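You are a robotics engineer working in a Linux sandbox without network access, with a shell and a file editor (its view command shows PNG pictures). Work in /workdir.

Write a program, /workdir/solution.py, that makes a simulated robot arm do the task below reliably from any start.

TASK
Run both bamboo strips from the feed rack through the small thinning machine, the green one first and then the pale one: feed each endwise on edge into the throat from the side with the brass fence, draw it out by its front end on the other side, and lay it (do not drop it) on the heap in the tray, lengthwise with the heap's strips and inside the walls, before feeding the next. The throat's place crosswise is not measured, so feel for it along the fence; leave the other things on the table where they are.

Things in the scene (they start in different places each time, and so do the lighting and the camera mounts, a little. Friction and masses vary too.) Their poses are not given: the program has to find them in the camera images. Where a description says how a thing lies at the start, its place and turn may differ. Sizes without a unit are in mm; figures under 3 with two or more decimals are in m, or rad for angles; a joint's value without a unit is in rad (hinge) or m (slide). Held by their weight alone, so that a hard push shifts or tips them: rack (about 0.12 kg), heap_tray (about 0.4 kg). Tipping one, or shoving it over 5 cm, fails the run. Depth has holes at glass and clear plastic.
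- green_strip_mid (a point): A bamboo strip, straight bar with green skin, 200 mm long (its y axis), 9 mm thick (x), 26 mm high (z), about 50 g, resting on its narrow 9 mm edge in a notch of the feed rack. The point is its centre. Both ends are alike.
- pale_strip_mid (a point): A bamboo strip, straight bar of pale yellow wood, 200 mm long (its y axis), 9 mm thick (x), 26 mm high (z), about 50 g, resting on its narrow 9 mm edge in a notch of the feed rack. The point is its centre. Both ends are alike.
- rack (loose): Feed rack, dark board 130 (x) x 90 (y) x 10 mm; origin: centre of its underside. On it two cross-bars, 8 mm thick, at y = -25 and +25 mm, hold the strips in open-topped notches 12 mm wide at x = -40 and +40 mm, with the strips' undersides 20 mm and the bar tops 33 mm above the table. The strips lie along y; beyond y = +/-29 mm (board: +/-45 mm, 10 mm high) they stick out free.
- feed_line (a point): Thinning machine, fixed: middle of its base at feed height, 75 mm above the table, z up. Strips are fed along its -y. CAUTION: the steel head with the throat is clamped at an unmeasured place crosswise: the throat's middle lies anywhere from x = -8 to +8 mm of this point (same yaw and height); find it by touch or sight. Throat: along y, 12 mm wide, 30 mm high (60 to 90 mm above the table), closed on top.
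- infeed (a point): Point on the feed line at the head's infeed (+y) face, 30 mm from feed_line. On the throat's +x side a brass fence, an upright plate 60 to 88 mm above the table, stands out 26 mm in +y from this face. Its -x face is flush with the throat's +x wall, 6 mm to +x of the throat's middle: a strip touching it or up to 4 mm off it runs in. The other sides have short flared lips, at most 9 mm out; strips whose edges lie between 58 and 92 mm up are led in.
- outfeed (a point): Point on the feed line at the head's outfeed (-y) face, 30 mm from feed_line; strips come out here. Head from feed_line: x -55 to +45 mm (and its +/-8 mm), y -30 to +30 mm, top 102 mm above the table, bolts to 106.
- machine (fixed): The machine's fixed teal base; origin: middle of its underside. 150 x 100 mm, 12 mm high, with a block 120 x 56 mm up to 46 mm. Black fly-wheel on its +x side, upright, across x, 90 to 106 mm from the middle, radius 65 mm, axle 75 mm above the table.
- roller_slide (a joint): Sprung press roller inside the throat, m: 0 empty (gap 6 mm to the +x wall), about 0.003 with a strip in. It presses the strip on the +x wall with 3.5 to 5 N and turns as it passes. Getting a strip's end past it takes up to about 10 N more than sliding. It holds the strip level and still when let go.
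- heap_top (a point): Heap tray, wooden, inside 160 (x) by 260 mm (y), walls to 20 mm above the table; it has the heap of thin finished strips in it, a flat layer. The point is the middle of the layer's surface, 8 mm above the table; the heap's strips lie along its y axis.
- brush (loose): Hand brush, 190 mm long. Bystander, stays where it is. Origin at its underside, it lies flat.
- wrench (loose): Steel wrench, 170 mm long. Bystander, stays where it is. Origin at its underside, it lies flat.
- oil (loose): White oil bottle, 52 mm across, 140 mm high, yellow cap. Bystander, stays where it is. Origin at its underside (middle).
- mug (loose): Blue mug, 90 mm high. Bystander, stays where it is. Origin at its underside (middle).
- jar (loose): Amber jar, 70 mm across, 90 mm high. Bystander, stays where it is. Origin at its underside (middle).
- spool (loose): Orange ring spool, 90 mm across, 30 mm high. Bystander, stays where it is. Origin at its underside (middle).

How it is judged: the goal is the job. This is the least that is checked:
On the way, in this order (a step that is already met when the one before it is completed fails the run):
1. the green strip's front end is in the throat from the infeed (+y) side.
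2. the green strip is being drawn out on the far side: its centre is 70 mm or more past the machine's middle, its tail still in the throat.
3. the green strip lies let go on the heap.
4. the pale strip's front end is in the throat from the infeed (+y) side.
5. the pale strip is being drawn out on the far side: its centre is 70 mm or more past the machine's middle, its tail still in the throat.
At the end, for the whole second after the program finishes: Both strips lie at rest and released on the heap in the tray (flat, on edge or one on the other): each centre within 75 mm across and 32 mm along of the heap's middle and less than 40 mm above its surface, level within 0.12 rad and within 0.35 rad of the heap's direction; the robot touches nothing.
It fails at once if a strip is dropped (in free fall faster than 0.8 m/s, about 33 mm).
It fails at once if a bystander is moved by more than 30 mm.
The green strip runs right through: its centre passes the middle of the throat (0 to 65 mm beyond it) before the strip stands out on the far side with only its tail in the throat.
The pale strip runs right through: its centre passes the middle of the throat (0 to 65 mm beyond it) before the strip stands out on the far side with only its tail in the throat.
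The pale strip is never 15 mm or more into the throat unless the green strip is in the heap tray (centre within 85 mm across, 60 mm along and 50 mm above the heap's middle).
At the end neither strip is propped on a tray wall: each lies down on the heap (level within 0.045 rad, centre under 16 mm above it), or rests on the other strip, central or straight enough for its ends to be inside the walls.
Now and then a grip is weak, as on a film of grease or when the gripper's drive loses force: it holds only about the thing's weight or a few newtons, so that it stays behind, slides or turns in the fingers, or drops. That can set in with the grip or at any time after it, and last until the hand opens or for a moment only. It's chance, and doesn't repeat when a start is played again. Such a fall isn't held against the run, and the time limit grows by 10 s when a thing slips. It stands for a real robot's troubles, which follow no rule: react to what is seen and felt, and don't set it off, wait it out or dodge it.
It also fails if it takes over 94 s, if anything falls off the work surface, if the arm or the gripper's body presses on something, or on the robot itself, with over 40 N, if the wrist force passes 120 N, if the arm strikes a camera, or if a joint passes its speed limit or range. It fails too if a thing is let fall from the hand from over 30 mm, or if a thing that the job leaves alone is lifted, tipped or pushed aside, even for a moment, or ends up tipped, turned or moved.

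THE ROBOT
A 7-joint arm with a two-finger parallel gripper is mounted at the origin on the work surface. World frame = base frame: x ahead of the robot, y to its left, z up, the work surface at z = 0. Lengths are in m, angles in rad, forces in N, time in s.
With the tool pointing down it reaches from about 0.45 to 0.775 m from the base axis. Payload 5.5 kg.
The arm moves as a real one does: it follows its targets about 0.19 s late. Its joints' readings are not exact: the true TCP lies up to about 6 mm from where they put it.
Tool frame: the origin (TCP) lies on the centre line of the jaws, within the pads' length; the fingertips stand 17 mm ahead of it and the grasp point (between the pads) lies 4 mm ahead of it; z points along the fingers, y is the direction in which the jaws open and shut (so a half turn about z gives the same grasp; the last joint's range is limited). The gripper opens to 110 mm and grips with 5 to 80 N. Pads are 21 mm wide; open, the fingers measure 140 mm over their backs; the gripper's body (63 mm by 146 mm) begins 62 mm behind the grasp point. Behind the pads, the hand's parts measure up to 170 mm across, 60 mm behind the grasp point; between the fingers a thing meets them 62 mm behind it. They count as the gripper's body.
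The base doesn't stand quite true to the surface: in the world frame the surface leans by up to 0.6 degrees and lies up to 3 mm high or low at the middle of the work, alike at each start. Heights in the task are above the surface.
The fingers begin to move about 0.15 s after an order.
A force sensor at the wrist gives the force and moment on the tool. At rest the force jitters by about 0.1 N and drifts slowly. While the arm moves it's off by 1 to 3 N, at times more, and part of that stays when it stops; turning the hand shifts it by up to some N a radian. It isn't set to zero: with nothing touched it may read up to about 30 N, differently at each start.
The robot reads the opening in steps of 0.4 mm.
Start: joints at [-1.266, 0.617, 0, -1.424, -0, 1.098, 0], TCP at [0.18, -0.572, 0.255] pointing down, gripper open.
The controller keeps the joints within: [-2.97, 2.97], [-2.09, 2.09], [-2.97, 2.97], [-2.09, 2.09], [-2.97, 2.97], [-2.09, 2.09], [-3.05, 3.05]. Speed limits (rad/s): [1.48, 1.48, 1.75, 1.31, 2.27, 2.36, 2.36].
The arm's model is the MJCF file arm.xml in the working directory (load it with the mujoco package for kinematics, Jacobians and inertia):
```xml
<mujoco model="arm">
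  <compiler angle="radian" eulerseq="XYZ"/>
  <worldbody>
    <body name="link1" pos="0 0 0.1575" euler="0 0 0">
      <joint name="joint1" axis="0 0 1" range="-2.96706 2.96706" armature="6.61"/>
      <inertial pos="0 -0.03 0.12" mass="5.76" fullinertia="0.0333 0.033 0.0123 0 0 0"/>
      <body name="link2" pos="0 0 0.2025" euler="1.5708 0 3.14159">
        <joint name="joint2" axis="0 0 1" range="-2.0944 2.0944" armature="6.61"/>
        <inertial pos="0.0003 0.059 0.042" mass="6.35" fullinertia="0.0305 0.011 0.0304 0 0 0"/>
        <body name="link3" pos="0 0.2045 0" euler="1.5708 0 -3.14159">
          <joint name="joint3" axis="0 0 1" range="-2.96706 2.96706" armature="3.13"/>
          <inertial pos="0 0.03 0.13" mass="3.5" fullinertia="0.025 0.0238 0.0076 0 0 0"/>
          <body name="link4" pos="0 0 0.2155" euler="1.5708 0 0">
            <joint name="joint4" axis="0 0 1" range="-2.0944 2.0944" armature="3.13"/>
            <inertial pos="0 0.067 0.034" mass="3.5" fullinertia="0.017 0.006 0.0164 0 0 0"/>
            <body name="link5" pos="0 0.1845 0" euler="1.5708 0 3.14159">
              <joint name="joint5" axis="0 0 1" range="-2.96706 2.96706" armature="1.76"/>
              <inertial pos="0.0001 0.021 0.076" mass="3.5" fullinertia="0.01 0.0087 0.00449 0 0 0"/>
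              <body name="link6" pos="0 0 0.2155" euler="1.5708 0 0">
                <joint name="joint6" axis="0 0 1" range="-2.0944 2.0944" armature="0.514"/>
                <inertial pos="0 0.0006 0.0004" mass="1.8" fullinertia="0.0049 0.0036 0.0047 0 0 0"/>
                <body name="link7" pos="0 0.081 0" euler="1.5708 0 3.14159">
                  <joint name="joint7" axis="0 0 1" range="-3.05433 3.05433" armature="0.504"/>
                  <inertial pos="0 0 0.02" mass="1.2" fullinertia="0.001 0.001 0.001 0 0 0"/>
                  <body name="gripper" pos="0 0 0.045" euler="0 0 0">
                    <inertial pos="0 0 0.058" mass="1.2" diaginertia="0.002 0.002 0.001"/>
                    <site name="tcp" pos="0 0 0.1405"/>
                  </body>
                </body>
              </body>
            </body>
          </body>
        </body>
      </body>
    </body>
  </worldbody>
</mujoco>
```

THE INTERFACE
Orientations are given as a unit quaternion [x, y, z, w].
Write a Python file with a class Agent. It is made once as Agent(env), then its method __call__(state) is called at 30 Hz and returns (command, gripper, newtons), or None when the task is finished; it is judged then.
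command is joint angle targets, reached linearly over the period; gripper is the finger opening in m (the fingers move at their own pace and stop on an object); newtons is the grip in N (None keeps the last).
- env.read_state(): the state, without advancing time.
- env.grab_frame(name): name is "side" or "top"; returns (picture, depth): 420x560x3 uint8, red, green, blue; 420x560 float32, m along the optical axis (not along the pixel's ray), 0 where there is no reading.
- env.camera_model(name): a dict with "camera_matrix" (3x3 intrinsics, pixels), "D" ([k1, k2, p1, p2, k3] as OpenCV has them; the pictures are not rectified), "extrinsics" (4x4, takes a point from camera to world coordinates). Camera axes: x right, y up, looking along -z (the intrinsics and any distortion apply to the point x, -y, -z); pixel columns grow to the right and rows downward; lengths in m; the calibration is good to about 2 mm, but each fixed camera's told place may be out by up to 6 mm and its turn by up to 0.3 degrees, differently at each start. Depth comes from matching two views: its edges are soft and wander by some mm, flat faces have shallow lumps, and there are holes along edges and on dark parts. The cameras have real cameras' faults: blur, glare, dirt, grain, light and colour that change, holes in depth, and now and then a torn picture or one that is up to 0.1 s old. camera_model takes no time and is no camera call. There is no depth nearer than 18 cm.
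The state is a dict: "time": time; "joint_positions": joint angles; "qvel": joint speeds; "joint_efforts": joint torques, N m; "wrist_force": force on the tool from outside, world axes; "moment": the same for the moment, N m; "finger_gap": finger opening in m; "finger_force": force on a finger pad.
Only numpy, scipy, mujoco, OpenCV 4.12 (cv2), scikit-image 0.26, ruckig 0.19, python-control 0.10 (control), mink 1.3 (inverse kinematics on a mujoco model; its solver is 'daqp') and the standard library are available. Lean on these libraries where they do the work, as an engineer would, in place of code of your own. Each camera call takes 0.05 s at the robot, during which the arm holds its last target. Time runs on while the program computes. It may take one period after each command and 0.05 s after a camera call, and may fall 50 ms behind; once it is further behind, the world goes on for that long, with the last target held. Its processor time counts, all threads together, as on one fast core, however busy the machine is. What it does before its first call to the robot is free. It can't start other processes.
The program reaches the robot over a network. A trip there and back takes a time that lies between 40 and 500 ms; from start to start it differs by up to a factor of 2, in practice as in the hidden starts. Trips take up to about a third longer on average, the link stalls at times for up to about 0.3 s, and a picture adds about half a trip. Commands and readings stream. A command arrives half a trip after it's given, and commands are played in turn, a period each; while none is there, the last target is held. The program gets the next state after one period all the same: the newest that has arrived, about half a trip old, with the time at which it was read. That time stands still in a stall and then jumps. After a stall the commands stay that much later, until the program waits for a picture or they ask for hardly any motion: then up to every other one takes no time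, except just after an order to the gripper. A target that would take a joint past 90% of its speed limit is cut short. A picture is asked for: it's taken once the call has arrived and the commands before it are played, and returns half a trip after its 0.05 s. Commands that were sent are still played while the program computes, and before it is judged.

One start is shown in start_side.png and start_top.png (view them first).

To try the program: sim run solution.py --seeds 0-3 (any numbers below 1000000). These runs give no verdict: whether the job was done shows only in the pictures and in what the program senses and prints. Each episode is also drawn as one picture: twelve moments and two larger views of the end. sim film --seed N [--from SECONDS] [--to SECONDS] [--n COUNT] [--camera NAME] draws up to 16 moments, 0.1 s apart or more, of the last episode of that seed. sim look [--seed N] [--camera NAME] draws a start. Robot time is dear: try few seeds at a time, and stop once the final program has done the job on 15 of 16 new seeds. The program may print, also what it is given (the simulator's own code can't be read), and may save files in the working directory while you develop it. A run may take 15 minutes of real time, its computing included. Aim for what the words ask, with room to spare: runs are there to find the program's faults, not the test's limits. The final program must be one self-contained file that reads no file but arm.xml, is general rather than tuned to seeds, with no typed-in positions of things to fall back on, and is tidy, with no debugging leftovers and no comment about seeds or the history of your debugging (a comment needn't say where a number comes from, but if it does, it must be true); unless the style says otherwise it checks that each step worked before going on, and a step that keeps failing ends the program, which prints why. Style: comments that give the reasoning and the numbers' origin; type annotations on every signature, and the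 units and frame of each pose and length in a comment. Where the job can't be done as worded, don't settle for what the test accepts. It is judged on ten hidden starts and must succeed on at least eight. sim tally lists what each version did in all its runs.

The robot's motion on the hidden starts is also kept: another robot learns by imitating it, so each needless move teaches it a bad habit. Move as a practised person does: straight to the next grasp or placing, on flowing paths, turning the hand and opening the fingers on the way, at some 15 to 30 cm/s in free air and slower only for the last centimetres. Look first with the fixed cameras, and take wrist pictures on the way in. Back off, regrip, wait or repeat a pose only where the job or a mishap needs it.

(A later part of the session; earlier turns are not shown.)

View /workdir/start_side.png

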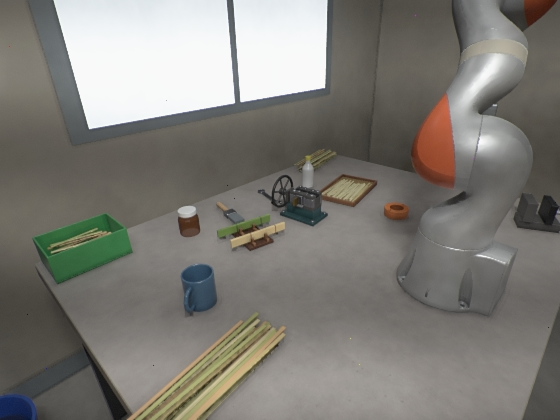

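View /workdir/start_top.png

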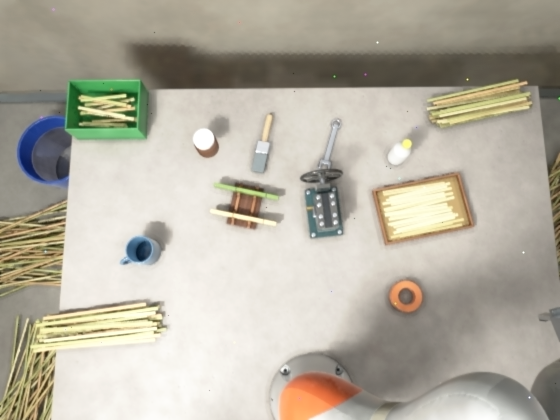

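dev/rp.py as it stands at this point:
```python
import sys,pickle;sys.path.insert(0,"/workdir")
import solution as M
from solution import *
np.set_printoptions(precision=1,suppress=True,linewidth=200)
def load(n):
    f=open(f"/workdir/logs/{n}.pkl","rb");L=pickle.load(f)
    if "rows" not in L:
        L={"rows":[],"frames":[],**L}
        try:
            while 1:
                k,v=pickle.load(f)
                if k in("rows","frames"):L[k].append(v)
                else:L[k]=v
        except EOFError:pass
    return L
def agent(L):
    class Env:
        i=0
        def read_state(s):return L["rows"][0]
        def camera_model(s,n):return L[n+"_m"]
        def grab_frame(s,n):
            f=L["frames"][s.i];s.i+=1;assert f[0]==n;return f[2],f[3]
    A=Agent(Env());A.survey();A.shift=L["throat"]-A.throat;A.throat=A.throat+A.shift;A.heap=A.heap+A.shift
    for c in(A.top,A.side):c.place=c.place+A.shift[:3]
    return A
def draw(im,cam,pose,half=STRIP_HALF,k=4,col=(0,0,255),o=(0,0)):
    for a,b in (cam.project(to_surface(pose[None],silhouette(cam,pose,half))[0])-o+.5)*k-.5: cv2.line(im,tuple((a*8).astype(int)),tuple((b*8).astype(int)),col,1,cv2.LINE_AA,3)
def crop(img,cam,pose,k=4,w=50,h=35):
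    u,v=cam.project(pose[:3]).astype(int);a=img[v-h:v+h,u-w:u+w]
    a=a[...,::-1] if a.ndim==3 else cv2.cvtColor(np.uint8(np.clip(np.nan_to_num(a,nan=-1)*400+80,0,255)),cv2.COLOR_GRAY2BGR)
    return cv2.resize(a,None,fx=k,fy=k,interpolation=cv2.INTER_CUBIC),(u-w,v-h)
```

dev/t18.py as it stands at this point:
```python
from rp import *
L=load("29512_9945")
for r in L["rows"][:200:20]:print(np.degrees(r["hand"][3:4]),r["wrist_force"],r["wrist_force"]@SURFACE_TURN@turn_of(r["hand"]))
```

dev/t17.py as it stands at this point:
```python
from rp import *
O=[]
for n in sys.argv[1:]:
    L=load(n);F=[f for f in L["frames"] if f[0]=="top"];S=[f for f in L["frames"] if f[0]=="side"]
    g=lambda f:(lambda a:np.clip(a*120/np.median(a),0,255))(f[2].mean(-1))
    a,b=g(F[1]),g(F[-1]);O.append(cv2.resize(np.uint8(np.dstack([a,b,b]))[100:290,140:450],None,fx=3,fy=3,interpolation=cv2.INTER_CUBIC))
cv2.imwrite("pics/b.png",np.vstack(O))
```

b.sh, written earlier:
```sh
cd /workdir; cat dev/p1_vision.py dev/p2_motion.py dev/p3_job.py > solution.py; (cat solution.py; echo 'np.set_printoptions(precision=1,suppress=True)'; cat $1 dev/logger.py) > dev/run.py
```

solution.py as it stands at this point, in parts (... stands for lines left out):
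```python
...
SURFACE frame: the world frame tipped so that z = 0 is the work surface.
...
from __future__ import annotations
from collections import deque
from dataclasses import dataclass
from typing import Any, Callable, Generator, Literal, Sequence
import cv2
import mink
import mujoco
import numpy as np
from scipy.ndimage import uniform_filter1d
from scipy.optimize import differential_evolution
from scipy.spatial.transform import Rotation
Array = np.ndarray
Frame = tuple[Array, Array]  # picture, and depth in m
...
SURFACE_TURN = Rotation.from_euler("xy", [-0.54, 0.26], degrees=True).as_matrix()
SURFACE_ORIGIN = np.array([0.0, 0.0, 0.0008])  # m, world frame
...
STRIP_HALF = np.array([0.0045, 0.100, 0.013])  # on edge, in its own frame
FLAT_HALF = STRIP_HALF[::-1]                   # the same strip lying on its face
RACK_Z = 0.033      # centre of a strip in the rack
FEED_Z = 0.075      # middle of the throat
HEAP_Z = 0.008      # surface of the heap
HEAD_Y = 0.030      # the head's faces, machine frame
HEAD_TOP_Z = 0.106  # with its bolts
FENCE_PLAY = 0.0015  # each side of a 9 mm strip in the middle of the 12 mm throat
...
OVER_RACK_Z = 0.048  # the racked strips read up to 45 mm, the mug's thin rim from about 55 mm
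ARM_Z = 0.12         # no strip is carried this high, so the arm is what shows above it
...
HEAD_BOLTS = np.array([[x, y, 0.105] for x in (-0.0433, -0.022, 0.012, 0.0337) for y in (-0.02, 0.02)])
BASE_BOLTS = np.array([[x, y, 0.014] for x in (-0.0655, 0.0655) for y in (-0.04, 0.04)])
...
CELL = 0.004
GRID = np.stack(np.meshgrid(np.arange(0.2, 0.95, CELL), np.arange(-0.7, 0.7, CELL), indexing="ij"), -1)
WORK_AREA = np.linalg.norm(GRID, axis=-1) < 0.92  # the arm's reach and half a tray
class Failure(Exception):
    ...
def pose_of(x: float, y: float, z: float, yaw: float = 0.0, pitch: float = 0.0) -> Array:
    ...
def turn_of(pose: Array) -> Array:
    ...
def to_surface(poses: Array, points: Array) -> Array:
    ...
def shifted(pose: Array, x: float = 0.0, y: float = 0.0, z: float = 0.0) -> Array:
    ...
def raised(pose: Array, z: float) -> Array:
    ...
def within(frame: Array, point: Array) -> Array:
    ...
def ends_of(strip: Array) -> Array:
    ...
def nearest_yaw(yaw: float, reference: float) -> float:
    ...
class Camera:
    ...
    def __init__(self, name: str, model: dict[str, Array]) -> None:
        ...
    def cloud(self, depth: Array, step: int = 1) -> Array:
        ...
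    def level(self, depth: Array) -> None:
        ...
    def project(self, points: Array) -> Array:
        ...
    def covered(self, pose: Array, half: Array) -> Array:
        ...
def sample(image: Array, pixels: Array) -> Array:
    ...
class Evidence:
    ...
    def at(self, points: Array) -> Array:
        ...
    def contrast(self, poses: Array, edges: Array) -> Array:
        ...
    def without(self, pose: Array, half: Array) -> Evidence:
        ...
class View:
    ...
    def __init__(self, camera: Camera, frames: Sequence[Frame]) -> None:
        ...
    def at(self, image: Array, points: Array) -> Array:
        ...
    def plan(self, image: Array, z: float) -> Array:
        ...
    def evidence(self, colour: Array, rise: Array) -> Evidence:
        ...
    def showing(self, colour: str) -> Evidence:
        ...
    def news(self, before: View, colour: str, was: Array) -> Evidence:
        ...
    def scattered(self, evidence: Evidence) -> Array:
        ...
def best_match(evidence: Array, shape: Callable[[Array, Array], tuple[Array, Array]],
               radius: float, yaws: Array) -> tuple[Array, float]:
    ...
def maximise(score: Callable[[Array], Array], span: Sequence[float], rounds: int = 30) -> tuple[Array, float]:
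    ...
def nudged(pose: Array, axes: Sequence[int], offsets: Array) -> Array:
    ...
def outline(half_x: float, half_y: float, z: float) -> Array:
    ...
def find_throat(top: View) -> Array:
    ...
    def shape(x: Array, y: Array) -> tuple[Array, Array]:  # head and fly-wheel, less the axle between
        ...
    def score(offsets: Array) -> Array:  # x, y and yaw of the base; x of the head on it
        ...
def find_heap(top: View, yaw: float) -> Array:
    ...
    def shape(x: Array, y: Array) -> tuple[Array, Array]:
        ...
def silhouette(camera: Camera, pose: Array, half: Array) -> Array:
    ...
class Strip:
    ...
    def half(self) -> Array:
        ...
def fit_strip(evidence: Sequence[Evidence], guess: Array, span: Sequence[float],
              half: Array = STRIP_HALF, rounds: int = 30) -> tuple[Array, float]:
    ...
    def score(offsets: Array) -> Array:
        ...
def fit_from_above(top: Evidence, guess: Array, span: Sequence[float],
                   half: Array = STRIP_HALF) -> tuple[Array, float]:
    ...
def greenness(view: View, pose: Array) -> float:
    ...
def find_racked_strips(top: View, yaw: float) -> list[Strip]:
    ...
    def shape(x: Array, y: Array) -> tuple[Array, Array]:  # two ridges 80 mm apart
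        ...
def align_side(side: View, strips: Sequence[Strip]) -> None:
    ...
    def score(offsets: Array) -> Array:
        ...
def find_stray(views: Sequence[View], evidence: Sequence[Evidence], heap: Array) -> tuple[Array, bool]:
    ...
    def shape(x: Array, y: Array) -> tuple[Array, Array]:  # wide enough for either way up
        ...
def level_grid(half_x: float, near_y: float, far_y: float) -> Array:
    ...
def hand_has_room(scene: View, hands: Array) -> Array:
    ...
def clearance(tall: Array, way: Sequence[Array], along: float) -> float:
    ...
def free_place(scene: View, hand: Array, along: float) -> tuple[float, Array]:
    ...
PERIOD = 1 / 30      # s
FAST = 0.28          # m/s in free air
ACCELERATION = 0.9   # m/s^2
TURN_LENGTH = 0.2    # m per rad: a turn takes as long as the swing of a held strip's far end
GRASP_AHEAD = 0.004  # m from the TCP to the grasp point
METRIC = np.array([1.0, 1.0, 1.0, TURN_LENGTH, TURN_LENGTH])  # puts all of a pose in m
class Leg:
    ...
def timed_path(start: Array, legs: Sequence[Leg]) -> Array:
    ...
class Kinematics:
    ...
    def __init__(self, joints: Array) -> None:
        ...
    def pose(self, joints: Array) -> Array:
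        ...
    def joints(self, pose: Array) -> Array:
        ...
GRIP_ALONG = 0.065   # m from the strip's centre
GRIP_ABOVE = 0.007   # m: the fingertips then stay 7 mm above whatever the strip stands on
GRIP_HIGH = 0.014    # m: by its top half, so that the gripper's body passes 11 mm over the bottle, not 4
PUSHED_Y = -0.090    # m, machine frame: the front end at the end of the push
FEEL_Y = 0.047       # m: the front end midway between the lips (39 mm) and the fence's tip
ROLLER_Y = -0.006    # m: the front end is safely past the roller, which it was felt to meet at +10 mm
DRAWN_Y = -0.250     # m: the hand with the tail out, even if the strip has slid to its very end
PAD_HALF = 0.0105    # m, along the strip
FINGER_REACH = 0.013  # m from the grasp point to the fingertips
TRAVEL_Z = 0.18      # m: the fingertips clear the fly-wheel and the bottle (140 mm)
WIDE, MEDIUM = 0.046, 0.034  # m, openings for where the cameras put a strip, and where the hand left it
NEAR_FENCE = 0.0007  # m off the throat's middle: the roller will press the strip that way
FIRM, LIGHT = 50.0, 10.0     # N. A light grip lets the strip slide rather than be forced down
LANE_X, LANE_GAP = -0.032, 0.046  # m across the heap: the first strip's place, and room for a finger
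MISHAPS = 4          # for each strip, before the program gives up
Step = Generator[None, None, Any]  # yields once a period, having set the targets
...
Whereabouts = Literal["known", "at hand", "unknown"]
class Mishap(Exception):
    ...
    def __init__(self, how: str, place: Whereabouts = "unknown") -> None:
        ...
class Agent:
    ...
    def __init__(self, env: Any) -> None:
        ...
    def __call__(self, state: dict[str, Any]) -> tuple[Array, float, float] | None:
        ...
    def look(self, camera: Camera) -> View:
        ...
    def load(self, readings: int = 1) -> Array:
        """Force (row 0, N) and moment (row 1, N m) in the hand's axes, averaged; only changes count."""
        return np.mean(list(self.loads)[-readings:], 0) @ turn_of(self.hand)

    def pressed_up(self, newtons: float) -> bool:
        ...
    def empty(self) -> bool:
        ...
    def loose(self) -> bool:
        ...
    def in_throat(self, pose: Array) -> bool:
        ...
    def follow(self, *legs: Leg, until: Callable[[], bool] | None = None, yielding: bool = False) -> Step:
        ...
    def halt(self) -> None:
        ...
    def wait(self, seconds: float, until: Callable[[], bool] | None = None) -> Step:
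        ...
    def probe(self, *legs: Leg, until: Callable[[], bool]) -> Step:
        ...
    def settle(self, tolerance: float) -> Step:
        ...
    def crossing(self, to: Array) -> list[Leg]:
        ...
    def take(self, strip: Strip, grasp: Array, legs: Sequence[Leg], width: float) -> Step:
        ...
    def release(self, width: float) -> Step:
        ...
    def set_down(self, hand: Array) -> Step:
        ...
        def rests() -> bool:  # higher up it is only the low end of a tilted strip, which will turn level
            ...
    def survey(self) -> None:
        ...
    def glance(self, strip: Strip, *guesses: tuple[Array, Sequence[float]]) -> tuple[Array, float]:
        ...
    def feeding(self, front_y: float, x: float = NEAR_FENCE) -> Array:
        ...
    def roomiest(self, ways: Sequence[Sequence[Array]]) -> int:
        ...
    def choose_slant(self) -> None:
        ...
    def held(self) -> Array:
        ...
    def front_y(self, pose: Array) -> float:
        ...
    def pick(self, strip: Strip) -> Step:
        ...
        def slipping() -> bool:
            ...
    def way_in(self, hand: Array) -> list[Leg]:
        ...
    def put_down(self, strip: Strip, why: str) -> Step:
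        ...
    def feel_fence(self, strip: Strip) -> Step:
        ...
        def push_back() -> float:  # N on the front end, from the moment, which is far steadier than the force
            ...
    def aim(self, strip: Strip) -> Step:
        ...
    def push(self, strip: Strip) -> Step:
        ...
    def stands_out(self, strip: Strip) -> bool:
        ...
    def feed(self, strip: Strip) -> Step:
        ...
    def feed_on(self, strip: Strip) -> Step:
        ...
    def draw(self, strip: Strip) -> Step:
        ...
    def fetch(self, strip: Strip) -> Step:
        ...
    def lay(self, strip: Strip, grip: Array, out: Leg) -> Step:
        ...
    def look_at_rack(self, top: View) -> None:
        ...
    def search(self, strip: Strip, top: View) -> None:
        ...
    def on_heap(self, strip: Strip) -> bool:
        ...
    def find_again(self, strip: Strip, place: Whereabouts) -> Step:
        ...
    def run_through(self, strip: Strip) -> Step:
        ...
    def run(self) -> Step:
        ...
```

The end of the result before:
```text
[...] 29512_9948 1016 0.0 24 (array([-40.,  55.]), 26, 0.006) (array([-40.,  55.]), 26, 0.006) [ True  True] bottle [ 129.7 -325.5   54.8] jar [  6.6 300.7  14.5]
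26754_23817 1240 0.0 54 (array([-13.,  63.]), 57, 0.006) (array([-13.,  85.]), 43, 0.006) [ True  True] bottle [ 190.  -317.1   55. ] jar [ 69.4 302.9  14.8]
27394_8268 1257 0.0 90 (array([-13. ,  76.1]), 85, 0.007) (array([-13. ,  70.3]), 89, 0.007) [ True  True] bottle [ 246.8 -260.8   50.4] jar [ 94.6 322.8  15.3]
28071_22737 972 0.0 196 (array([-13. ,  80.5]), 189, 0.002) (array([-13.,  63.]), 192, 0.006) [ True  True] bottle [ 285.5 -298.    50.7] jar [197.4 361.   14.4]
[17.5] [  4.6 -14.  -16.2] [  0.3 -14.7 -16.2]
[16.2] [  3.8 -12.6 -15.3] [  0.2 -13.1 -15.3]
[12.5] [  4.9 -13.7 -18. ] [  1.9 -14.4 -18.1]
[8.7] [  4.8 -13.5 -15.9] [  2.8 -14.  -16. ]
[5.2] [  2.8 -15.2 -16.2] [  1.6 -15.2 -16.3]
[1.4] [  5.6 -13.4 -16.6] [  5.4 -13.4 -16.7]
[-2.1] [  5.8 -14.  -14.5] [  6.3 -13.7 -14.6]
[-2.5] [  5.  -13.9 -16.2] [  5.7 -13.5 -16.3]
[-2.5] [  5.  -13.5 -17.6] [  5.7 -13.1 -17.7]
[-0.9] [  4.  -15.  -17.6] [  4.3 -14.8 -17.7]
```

```bash
cd /workdir && cat > dev/t18.py <<'E'
from rp import *
np.set_printoptions(precision=2)
for n in("28071_22737","26900_30854","27394_8262"):
  L=load(n)
  for r in L["rows"][:200:28]:print(np.degrees(r["hand"][3:4]),r["wrist_force"],r["moment"],r["moment"]@SURFACE_TURN@turn_of(r["hand"]))
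  print()
E
python dev/t18.py; grep -n "load(" dev/p3_job.py
```

```text
[17.46] [  2.89 -16.66  -7.89] [-0.22 -0.01 -0.04] [-0.21  0.05 -0.04]
[16.56] [  3.7  -16.41  -8.2 ] [-0.22 -0.02 -0.05] [-0.21  0.04 -0.05]
[14.79] [  3.08 -18.15  -7.81] [-0.21 -0.03 -0.05] [-0.21  0.03 -0.05]
[13.01] [  1.43 -16.46 -10.73] [-0.2  -0.02 -0.06] [-0.2   0.02 -0.06]
[11.41] [  3.34 -15.11  -7.06] [-0.08 -0.02 -0.07] [-0.08 -0.   -0.07]
[11.23] [  2.49 -16.64  -7.78] [-0.19 -0.   -0.06] [-0.19  0.04 -0.07]
[7.81] [  1.9  -16.92  -7.14] [-0.17  0.08 -0.08] [-0.15  0.1  -0.08]
[-5.14] [  1.94 -17.44  -7.93] [-0.15  0.03 -0.14] [-0.15  0.02 -0.14]

[17.46] [-13.72   8.74 -10.46] [-0.12 -0.11  0.07] [-0.15 -0.07  0.07]
[9.4] [-13.54   7.28 -10.32] [-0.13 -0.11  0.09] [-0.15 -0.08  0.09]
[-5.62] [-13.3    8.12  -8.62] [-0.14 -0.09  0.14] [-0.13 -0.11  0.14]
[-17.74] [-15.09   9.78 -10.46] [-0.16 -0.06  0.16] [-0.13 -0.11  0.16]
[-31.18] [-14.96   9.82  -9.21] [-0.11 -0.03  0.18] [-0.08 -0.08  0.18]
[-35.18] [-14.64   8.14 -10.57] [-0.12 -0.02  0.17] [-0.09 -0.09  0.17]
[-35.19] [-14.34   9.42 -11.63] [-0.08 -0.04  0.18] [-0.05 -0.08  0.18]
[-1.95] [-16.11  10.42 -11.93] [-0.02 -0.06  0.13] [-0.02 -0.06  0.13]

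[17.46] [-0.29  1.05 14.82] [-0.25  0.09 -0.01] [-0.21  0.16 -0.02]
[13.64] [ 0.67  0.68 14.12] [-0.24  0.09 -0.02] [-0.21  0.14 -0.02]
[7.81] [-1.64 -2.82 15.26] [-0.23  0.11 -0.02] [-0.21  0.14 -0.02]
[0.01] [-1.19  3.73 15.67] [-0.2   0.13 -0.03] [-0.2   0.13 -0.03]
[-7.31] [-2.99  3.48 14.75] [-0.17  0.18 -0.03] [-0.19  0.16 -0.03]
[-10.14] [-1.39  2.04 13.97] [-0.16  0.19 -0.04] [-0.19  0.16 -0.04]
[-10.14] [-1.03  1.99 13.64] [-0.13  0.18 -0.03] [-0.16  0.16 -0.03]
[-3.83] [-0.54  3.02 15.29] [-0.2   0.17 -0.03] [-0.21  0.15 -0.03]

84:    def load(self, readings: int = 1) -> Array:
115:        zero, given = self.load(4)[0], np.zeros(3)
120:                force = self.load(2)[0] - zero
178:        free, thickness = self.load(), 2 * strip.half[0]
185:                free = self.load(6)
287:                moments.append((self.load() - free)[1, 0])
334:            return (zero - self.load())[1, 2] / (GRIP_ALONG + STRIP_HALF[1])
338:            zero = self.load(3)
386:            zero, start = self.load(4), self.front_y(self.held())
392:                                           until=lambda: (self.load() - zero)[0, 1] > 20.0 or self.loose())):
```

```bash
cd /workdir && python - <<'E'
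p='dev/p3_job.py';s=open(p).read()
def r(a,b):
    global s
    assert s.count(a)==1,a
    s=s.replace(a,b)
r('''        """Force (row 0, N) and moment (row 1, N m) in the hand's axes, averaged; only changes count."""
        return np.mean(list(self.loads)[-readings:], 0) @ turn_of(self.hand)
''','''        """Force (row 0, N) and moment (row 1, N m) in the surface's axes, averaged, with the sensor's offset."""
        return np.mean(list(self.loads)[-readings:], 0)

    def load_since(self, zero: Array, readings: int = 1) -> Array:
        """The change from an earlier load, in the hand's axes."""
        return (self.load(readings) - zero) @ turn_of(self.hand)
''')
r("self.load(4)[0], np.zeros(3)","self.load(4), np.zeros(3)")
r("self.load(2)[0] - zero","self.load_since(zero, 2)[0]")
r("(self.load() - free)[1, 0]","self.load_since(free)[1, 0]")
r("(zero - self.load())[1, 2]","-self.load_since(zero)[1, 2]")
r("(self.load() - zero)[0, 1]","self.load_since(zero)[0, 1]")
open(p,'w').write(s)
E
sh dev/b.sh; python -m pyflakes solution.py; awk 'length>120{print FNR}' solution.py; sim run dev/run.py --seeds 2006 | grep -v "drawn\|printed"; n=$(ls -t logs | head -1 | sed 's/.pkl//'); python dev/t17.py $n; python dev/plot.py $n 6 32
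```

View /workdir/pics/b.png

View /workdir/pics/a.png

```text
seed 2006: ran (42.94 s, 0.64 s of it while the program computed)
  peaks (forces smoothed over 0.04 s; joint_speed as a share of its limit): {'wrist_N': 18.74, 'joint_speed': 0.51}
    LOG 29684_13898
      [force dip 21.1 N at 6.4 in feed/pick/put_down/follow]
    The green strip: it slipped as it was lifted.
    Both strips lie on the heap.
1 run
```

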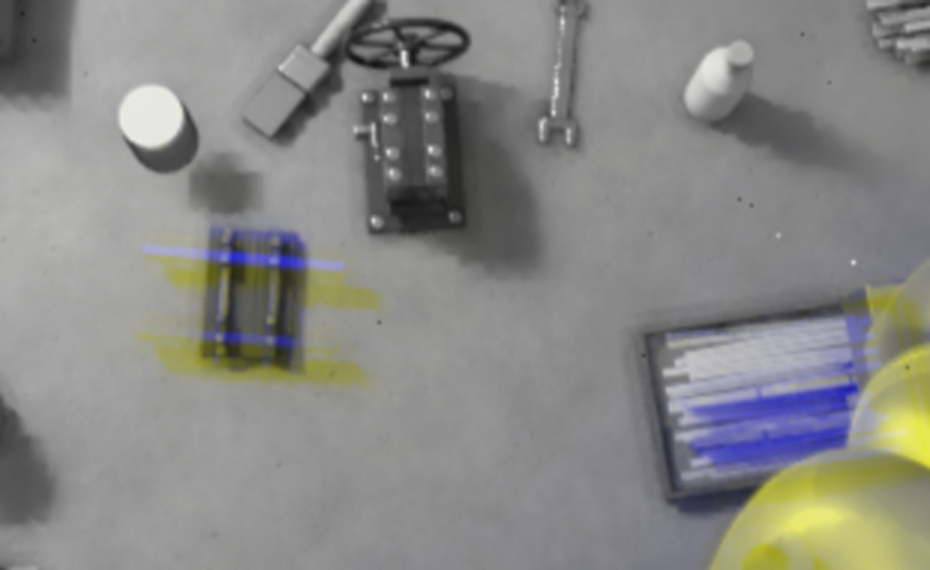

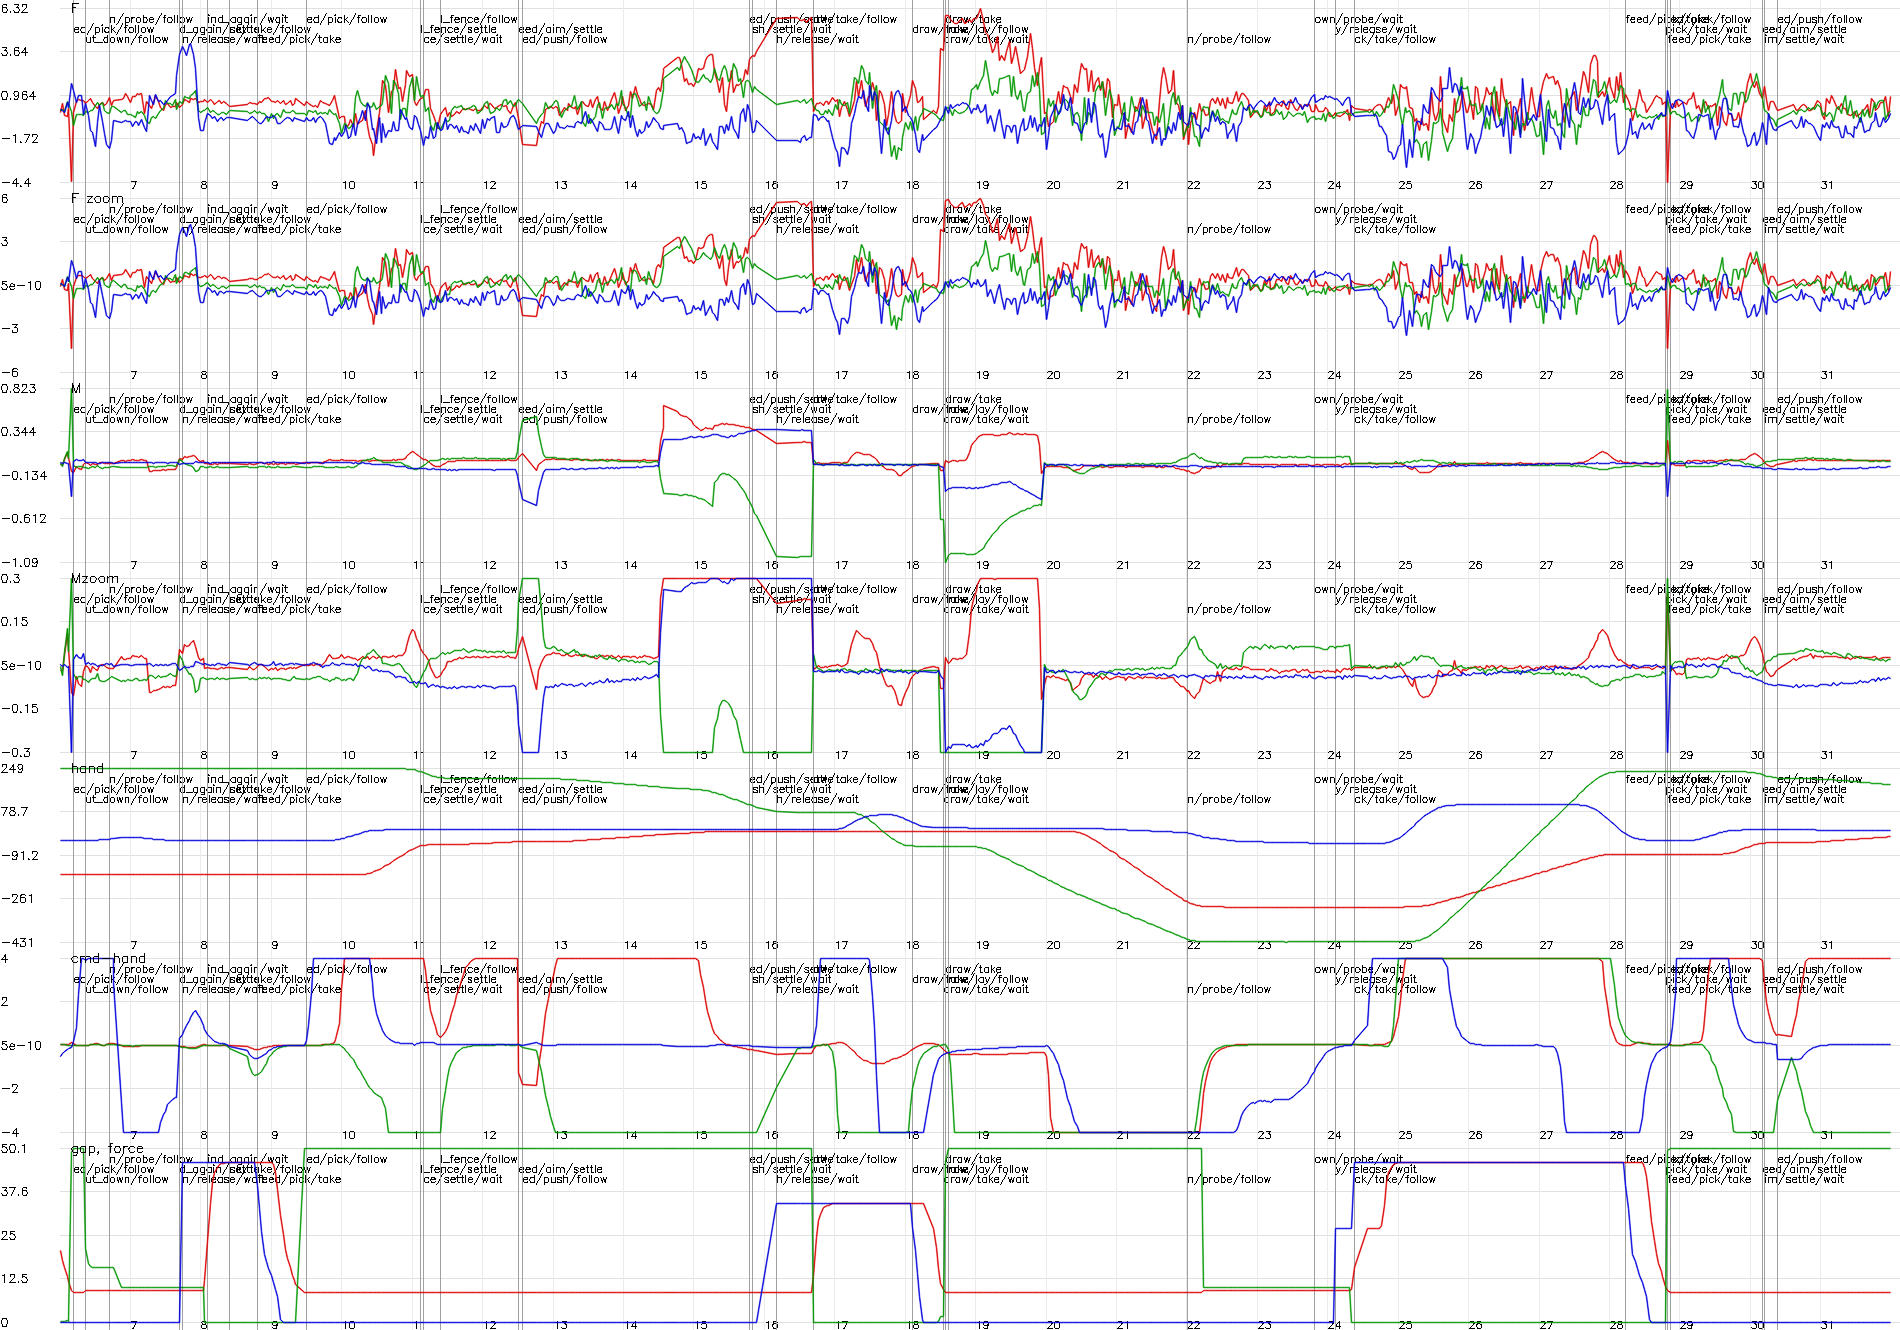

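```bash
cd /workdir && cat > dev/t19.py <<'E'
from rp import *
import glob,os
for f in sorted(glob.glob("/workdir/logs/*.pkl"),key=os.path.getmtime)[::-1][:44]:
    try:L=load(os.path.basename(f)[:-4])
    except Exception:continue
    R=L["rows"];i=0
    while i<len(R):
        if "draw/lay/set_down" in R[i].get("phase",""):
            j=i
            while j<len(R) and "set_down" in R[j]["phase"]:j+=1
            if j>=len(R):break
            k=i
            while "draw/lay" in R[k]["phase"]:k-=1
            hi=R[k]["target"][2]-.075;T=turn_of(R[j]["hand"]);d=lambda r,key:(r[key]-R[i+8][key])@SURFACE_TURN@T
            print(f[-15:],"above %.0f"%(hi*1e3),"end z %.1f"%((R[j]["hand"][2]-.021-hi)*1e3),"dur %.1f"%((j-i)/30),"F",d(R[j-1],"wrist_force"),"M",d(R[j-1],"moment")*1e3,"r %.2f"%np.linalg.norm(R[j]["hand"][:2]),"TIMEOUT" if "wait" in R[j-1]["phase"] else "")
            i=j
        i+=1
E
python dev/t19.py; python dev/plot.py 29684_13898 21.5 25.5
```

View /workdir/pics/a.png

```text
29684_13898.pkl above 14 end z -5.9 dur 2.1 F [-0.  -0.7  1.8] M [33.2 29.1 -3.8] r 0.56 TIMEOUT
29684_13898.pkl above 14 end z 1.1 dur 0.8 F [ 0.1 -0.7 -0. ] M [  6.9 -17.3  -2.4] r 0.59 
/29512_9944.pkl above 14 end z 1.2 dur 0.8 F [0.5 0.1 0. ] M [  1.3 -18.4   4.6] r 0.50 
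/29512_9944.pkl above 14 end z 0.5 dur 1.0 F [ 0.6 -0.9  1. ] M [ 13.3 -70.9  -9.8] r 0.54 
/29512_9948.pkl above 7 end z 0.9 dur 0.9 F [ 0.7 -0.6  1.4] M [ 19.8 -14.4  10.5] r 0.56 
/29512_9948.pkl above 7 end z 0.8 dur 0.9 F [-0.3  0.3  3.9] M [111.8  19.2 -15.1] r 0.59 
/29512_9945.pkl above 14 end z 1.0 dur 1.0 F [ 1.9  0.9 -0.4] M [ 60.6 -89.2   0.3] r 0.56 
/29512_9945.pkl above 14 end z 0.9 dur 0.8 F [ 0.4  0.  -0.2] M [ 1.1  0.1 -2.1] r 0.59 
28619_31637.pkl above 7 end z -5.9 dur 2.1 F [-0.2  0.2  0.9] M [39.9 23.5  1.9] r 0.52 TIMEOUT
28619_31637.pkl above 7 end z 2.2 dur 0.7 F [0.6 0.  0.7] M [ -3.3 -10.4  -0.7] r 0.56 
28619_31638.pkl above 7 end z 1.6 dur 0.7 F [-0.9 -0.3 -0.8] M [1.1 5.5 4.6] r 0.67 
28619_31638.pkl above 7 end z 1.1 dur 0.9 F [ 0.6 -0.1  1.2] M [  2.1 -11.1  15.6] r 0.70 
28429_24879.pkl above 7 end z -5.9 dur 2.1 F [-0.1 -0.3  1.5] M [42.2 21.5  7.7] r 0.59 TIMEOUT
28429_24879.pkl above 7 end z 0.3 dur 1.0 F [1.  0.8 0. ] M [  3.4 -18.7  -9.9] r 0.63 
28071_22737.pkl above 7 end z 0.3 dur 0.8 F [-0.2 -0.5 -0.8] M [7.9 2.9 3.4] r 0.58 
28071_22737.pkl above 7 end z 1.1 dur 0.7 F [-0.6 -0.  -1.1] M [ 7.3 -1.5  4.6] r 0.62 
27998_20439.pkl above 7 end z 20.8 dur 0.1 F [-2.  -0.7  0.2] M [-27.4  26.4  -2.8] r 0.58 
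27998_20439.pkl above 7 end z 0.7 dur 0.8 F [-0.7  1.   2.8] M [92.2 51.7 -4.6] r 0.62 
27998_20442.pkl above 7 end z 0.7 dur 0.8 F [0.3 0.3 0.6] M [-6.2 -6.1 -6.4] r 0.59 
27873_16741.pkl above 7 end z 18.6 dur 0.1 F [-2.4  0.3 -1. ] M [-12.7  96.   23.7] r 0.58 
27756_14050.pkl above 7 end z 3.0 dur 0.6 F [0.4 0.8 3. ] M [54.1  6.4 -3.8] r 0.63 
27756_14050.pkl above 7 end z 2.5 dur 0.8 F [-0.4  0.7  1.6] M [ 19.7 -32.8  10.9] r 0.67 
/27394_8267.pkl above 7 end z 1.5 dur 0.9 F [0.1 1.1 1.7] M [ 44.2 -72.4 -10.4] r 0.62 
/27394_8267.pkl above 7 end z 2.0 dur 0.7 F [ 0.2 -0.5  0.1] M [16.2  0.1  2.8] r 0.65 
/27394_8262.pkl above 7 end z 1.2 dur 0.9 F [-0.1  0.2  0.9] M [41.   5.  -6.9] r 0.62 
/27394_8262.pkl above 7 end z -5.9 dur 2.1 F [-1.1  1.2  1.2] M [32.8  5.5 -7.2] r 0.66 TIMEOUT
/27394_8268.pkl above 7 end z 2.5 dur 0.8 F [2.1 0.5 2.2] M [ 59.3 -46.    0.8] r 0.58 
/27394_8268.pkl above 7 end z -5.9 dur 2.1 F [-0.7 -0.7  3.5] M [  8.  130.7  18.2] r 0.62 TIMEOUT
/27302_6936.pkl above 7 end z 1.2 dur 0.9 F [ 0.8 -1.1  2.4] M [198.5 -99.4 -39.1] r 0.61 
/27302_6936.pkl above 7 end z 1.8 dur 0.9 F [ 0.5 -1.7  0.8] M [ 60.8 -46.1  -8.6] r 0.64 
/27186_5686.pkl above 7 end z 3.1 dur 0.6 F [-0.3  0.8 -0. ] M [ 4.8 -3.3 -7.2] r 0.54 
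/27186_5686.pkl above 7 end z -6.6 dur 2.1 F [1.2 0.7 2.3] M [110.6  46.2  10.9] r 0.57 
26900_30854.pkl above 7 end z 0.8 dur 0.8 F [0.  0.3 0.5] M [  2.1 -16.4  -7.3] r 0.45 
26891_30312.pkl above 7 end z 1.6 dur 0.7 F [-0.1 -0.1 -0.6] M [ 4.9  6.2 -7.1] r 0.61 
26891_30312.pkl above 7 end z 2.5 dur 0.7 F [ 0.4 -0.2 -0.2] M [ 18.7 -12.2  -2.3] r 0.65 
26889_30225.pkl above 7 end z 1.0 dur 0.9 F [0.8 0.8 0.7] M [23.9 -0.1 -7. ] r 0.62 
26889_30225.pkl above 7 end z 0.9 dur 0.8 F [-0.6  0.8 -0.4] M [ 11.8   9.9 -11.2] r 0.66 
26889_30226.pkl above 7 end z 2.7 dur 0.6 F [-0.   0.4 -0.4] M [ 10.6 -14.1  -4.9] r 0.59 
26889_30226.pkl above 7 end z 0.8 dur 0.8 F [-0.4  0.2  0. ] M [-4.4 -4.1  0.2] r 0.63 
26842_28151.pkl above 7 end z -7.0 dur 2.1 F [0.6 0.5 2.4] M [58.9 61.2 11.2] r 0.63 
26842_28151.pkl above 7 end z 1.7 dur 0.7 F [-0.6  0.2 -0.4] M [ 8.5 -6.5 -6.1] r 0.67 
26842_28149.pkl above 7 end z 2.1 dur 0.7 F [-0.6  1.6  3.3] M [102.9  -0.6  -9.1] r 0.61 
26842_28149.pkl above 7 end z 1.7 dur 0.7 F [ 0.4 -0.7 -0.6] M [-4.5  2.3 -3.2] r 0.64 
26842_28150.pkl above 7 end z 0.4 dur 1.0 F [0.8 1.6 1.4] M [ 53.6 -48.8  -6.5] r 0.58 
26842_28150.pkl above 7 end z 0.2 dur 0.9 F [0.6 0.3 1.8] M [33.8 -4.9  2.9] r 0.62 
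26842_28154.pkl above 7 end z 2.3 dur 0.7 F [-0.2 -0.4  0.2] M [  4.1  -7.3 -10.9] r 0.54 
26842_28154.pkl above 7 end z 1.0 dur 0.7 F [-0.6  0.5 -0.2] M [ 3.   3.8 -5.8] r 0.57 
26754_23815.pkl above 7 end z 1.0 dur 0.9 F [ 0.5  0.5 -0.3] M [ 15.1 -21.8   0.4] r 0.58 
26754_23815.pkl above 7 end z 1.3 dur 0.9 F [0.9 1.  0.4] M [ 36.6 -20.8  -5.6] r 0.61 
26754_23817.pkl above 7 end z 1.2 dur 0.9 F [0.4 1.2 1.4] M [ 32.3 -17.1  -2.1] r 0.65 
26754_23817.pkl above 7 end z -0.3 dur 0.9 F [-0.2  0.7 -0.5] M [ 3.6  8.8 -6.1] r 0.69 
26754_23812.pkl above 7 end z 1.3 dur 0.7 F [-0.2  0.9 -0.4] M [10.1 -3.7  1.2] r 0.60 
26754_23812.pkl above 7 end z 1.2 dur 0.9 F [0.1 1.3 1.1] M [ 72.4 -17.7  -3.2] r 0.64 
26754_23813.pkl above 7 end z 0.2 dur 0.9 F [-0.1  0.   0.8] M [ 9.8 -6.5  3.6] r 0.58 
26754_23813.pkl above 7 end z 1.1 dur 0.8 F [-0.5  0.3 -0.3] M [ 5.1  1.8 -1.6] r 0.62 
26317_16265.pkl above 7 end z 1.4 dur 0.8 F [1.1 0.9 0.3] M [ 25.9 -38.7   0.7] r 0.58 
26317_16265.pkl above 7 end z 0.9 dur 0.8 F [ 0.2 -0.9 -0.2] M [ 12.1 -12.7  -2.4] r 0.61 
26317_16262.pkl above 7 end z 0.9 dur 0.8 F [0.3 0.5 0.6] M [ 15.7  -9.2 -12. ] r 0.60 
26317_16262.pkl above 7 end z 1.3 dur 0.8 F [-0.9 -0.4  1.7] M [ 49.4 -16.3  -2.6] r 0.63 
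26317_16263.pkl above 7 end z 0.7 dur 0.8 F [ 0.1 -0.3 -0.3] M [17.3  2.1  9.3] r 0.58 
26317_16263.pkl above 7 end z 0.7 dur 0.8 F [ 0.4  0.2 -0.7] M [ 9.8 -0.3  8.9] r 0.62
```

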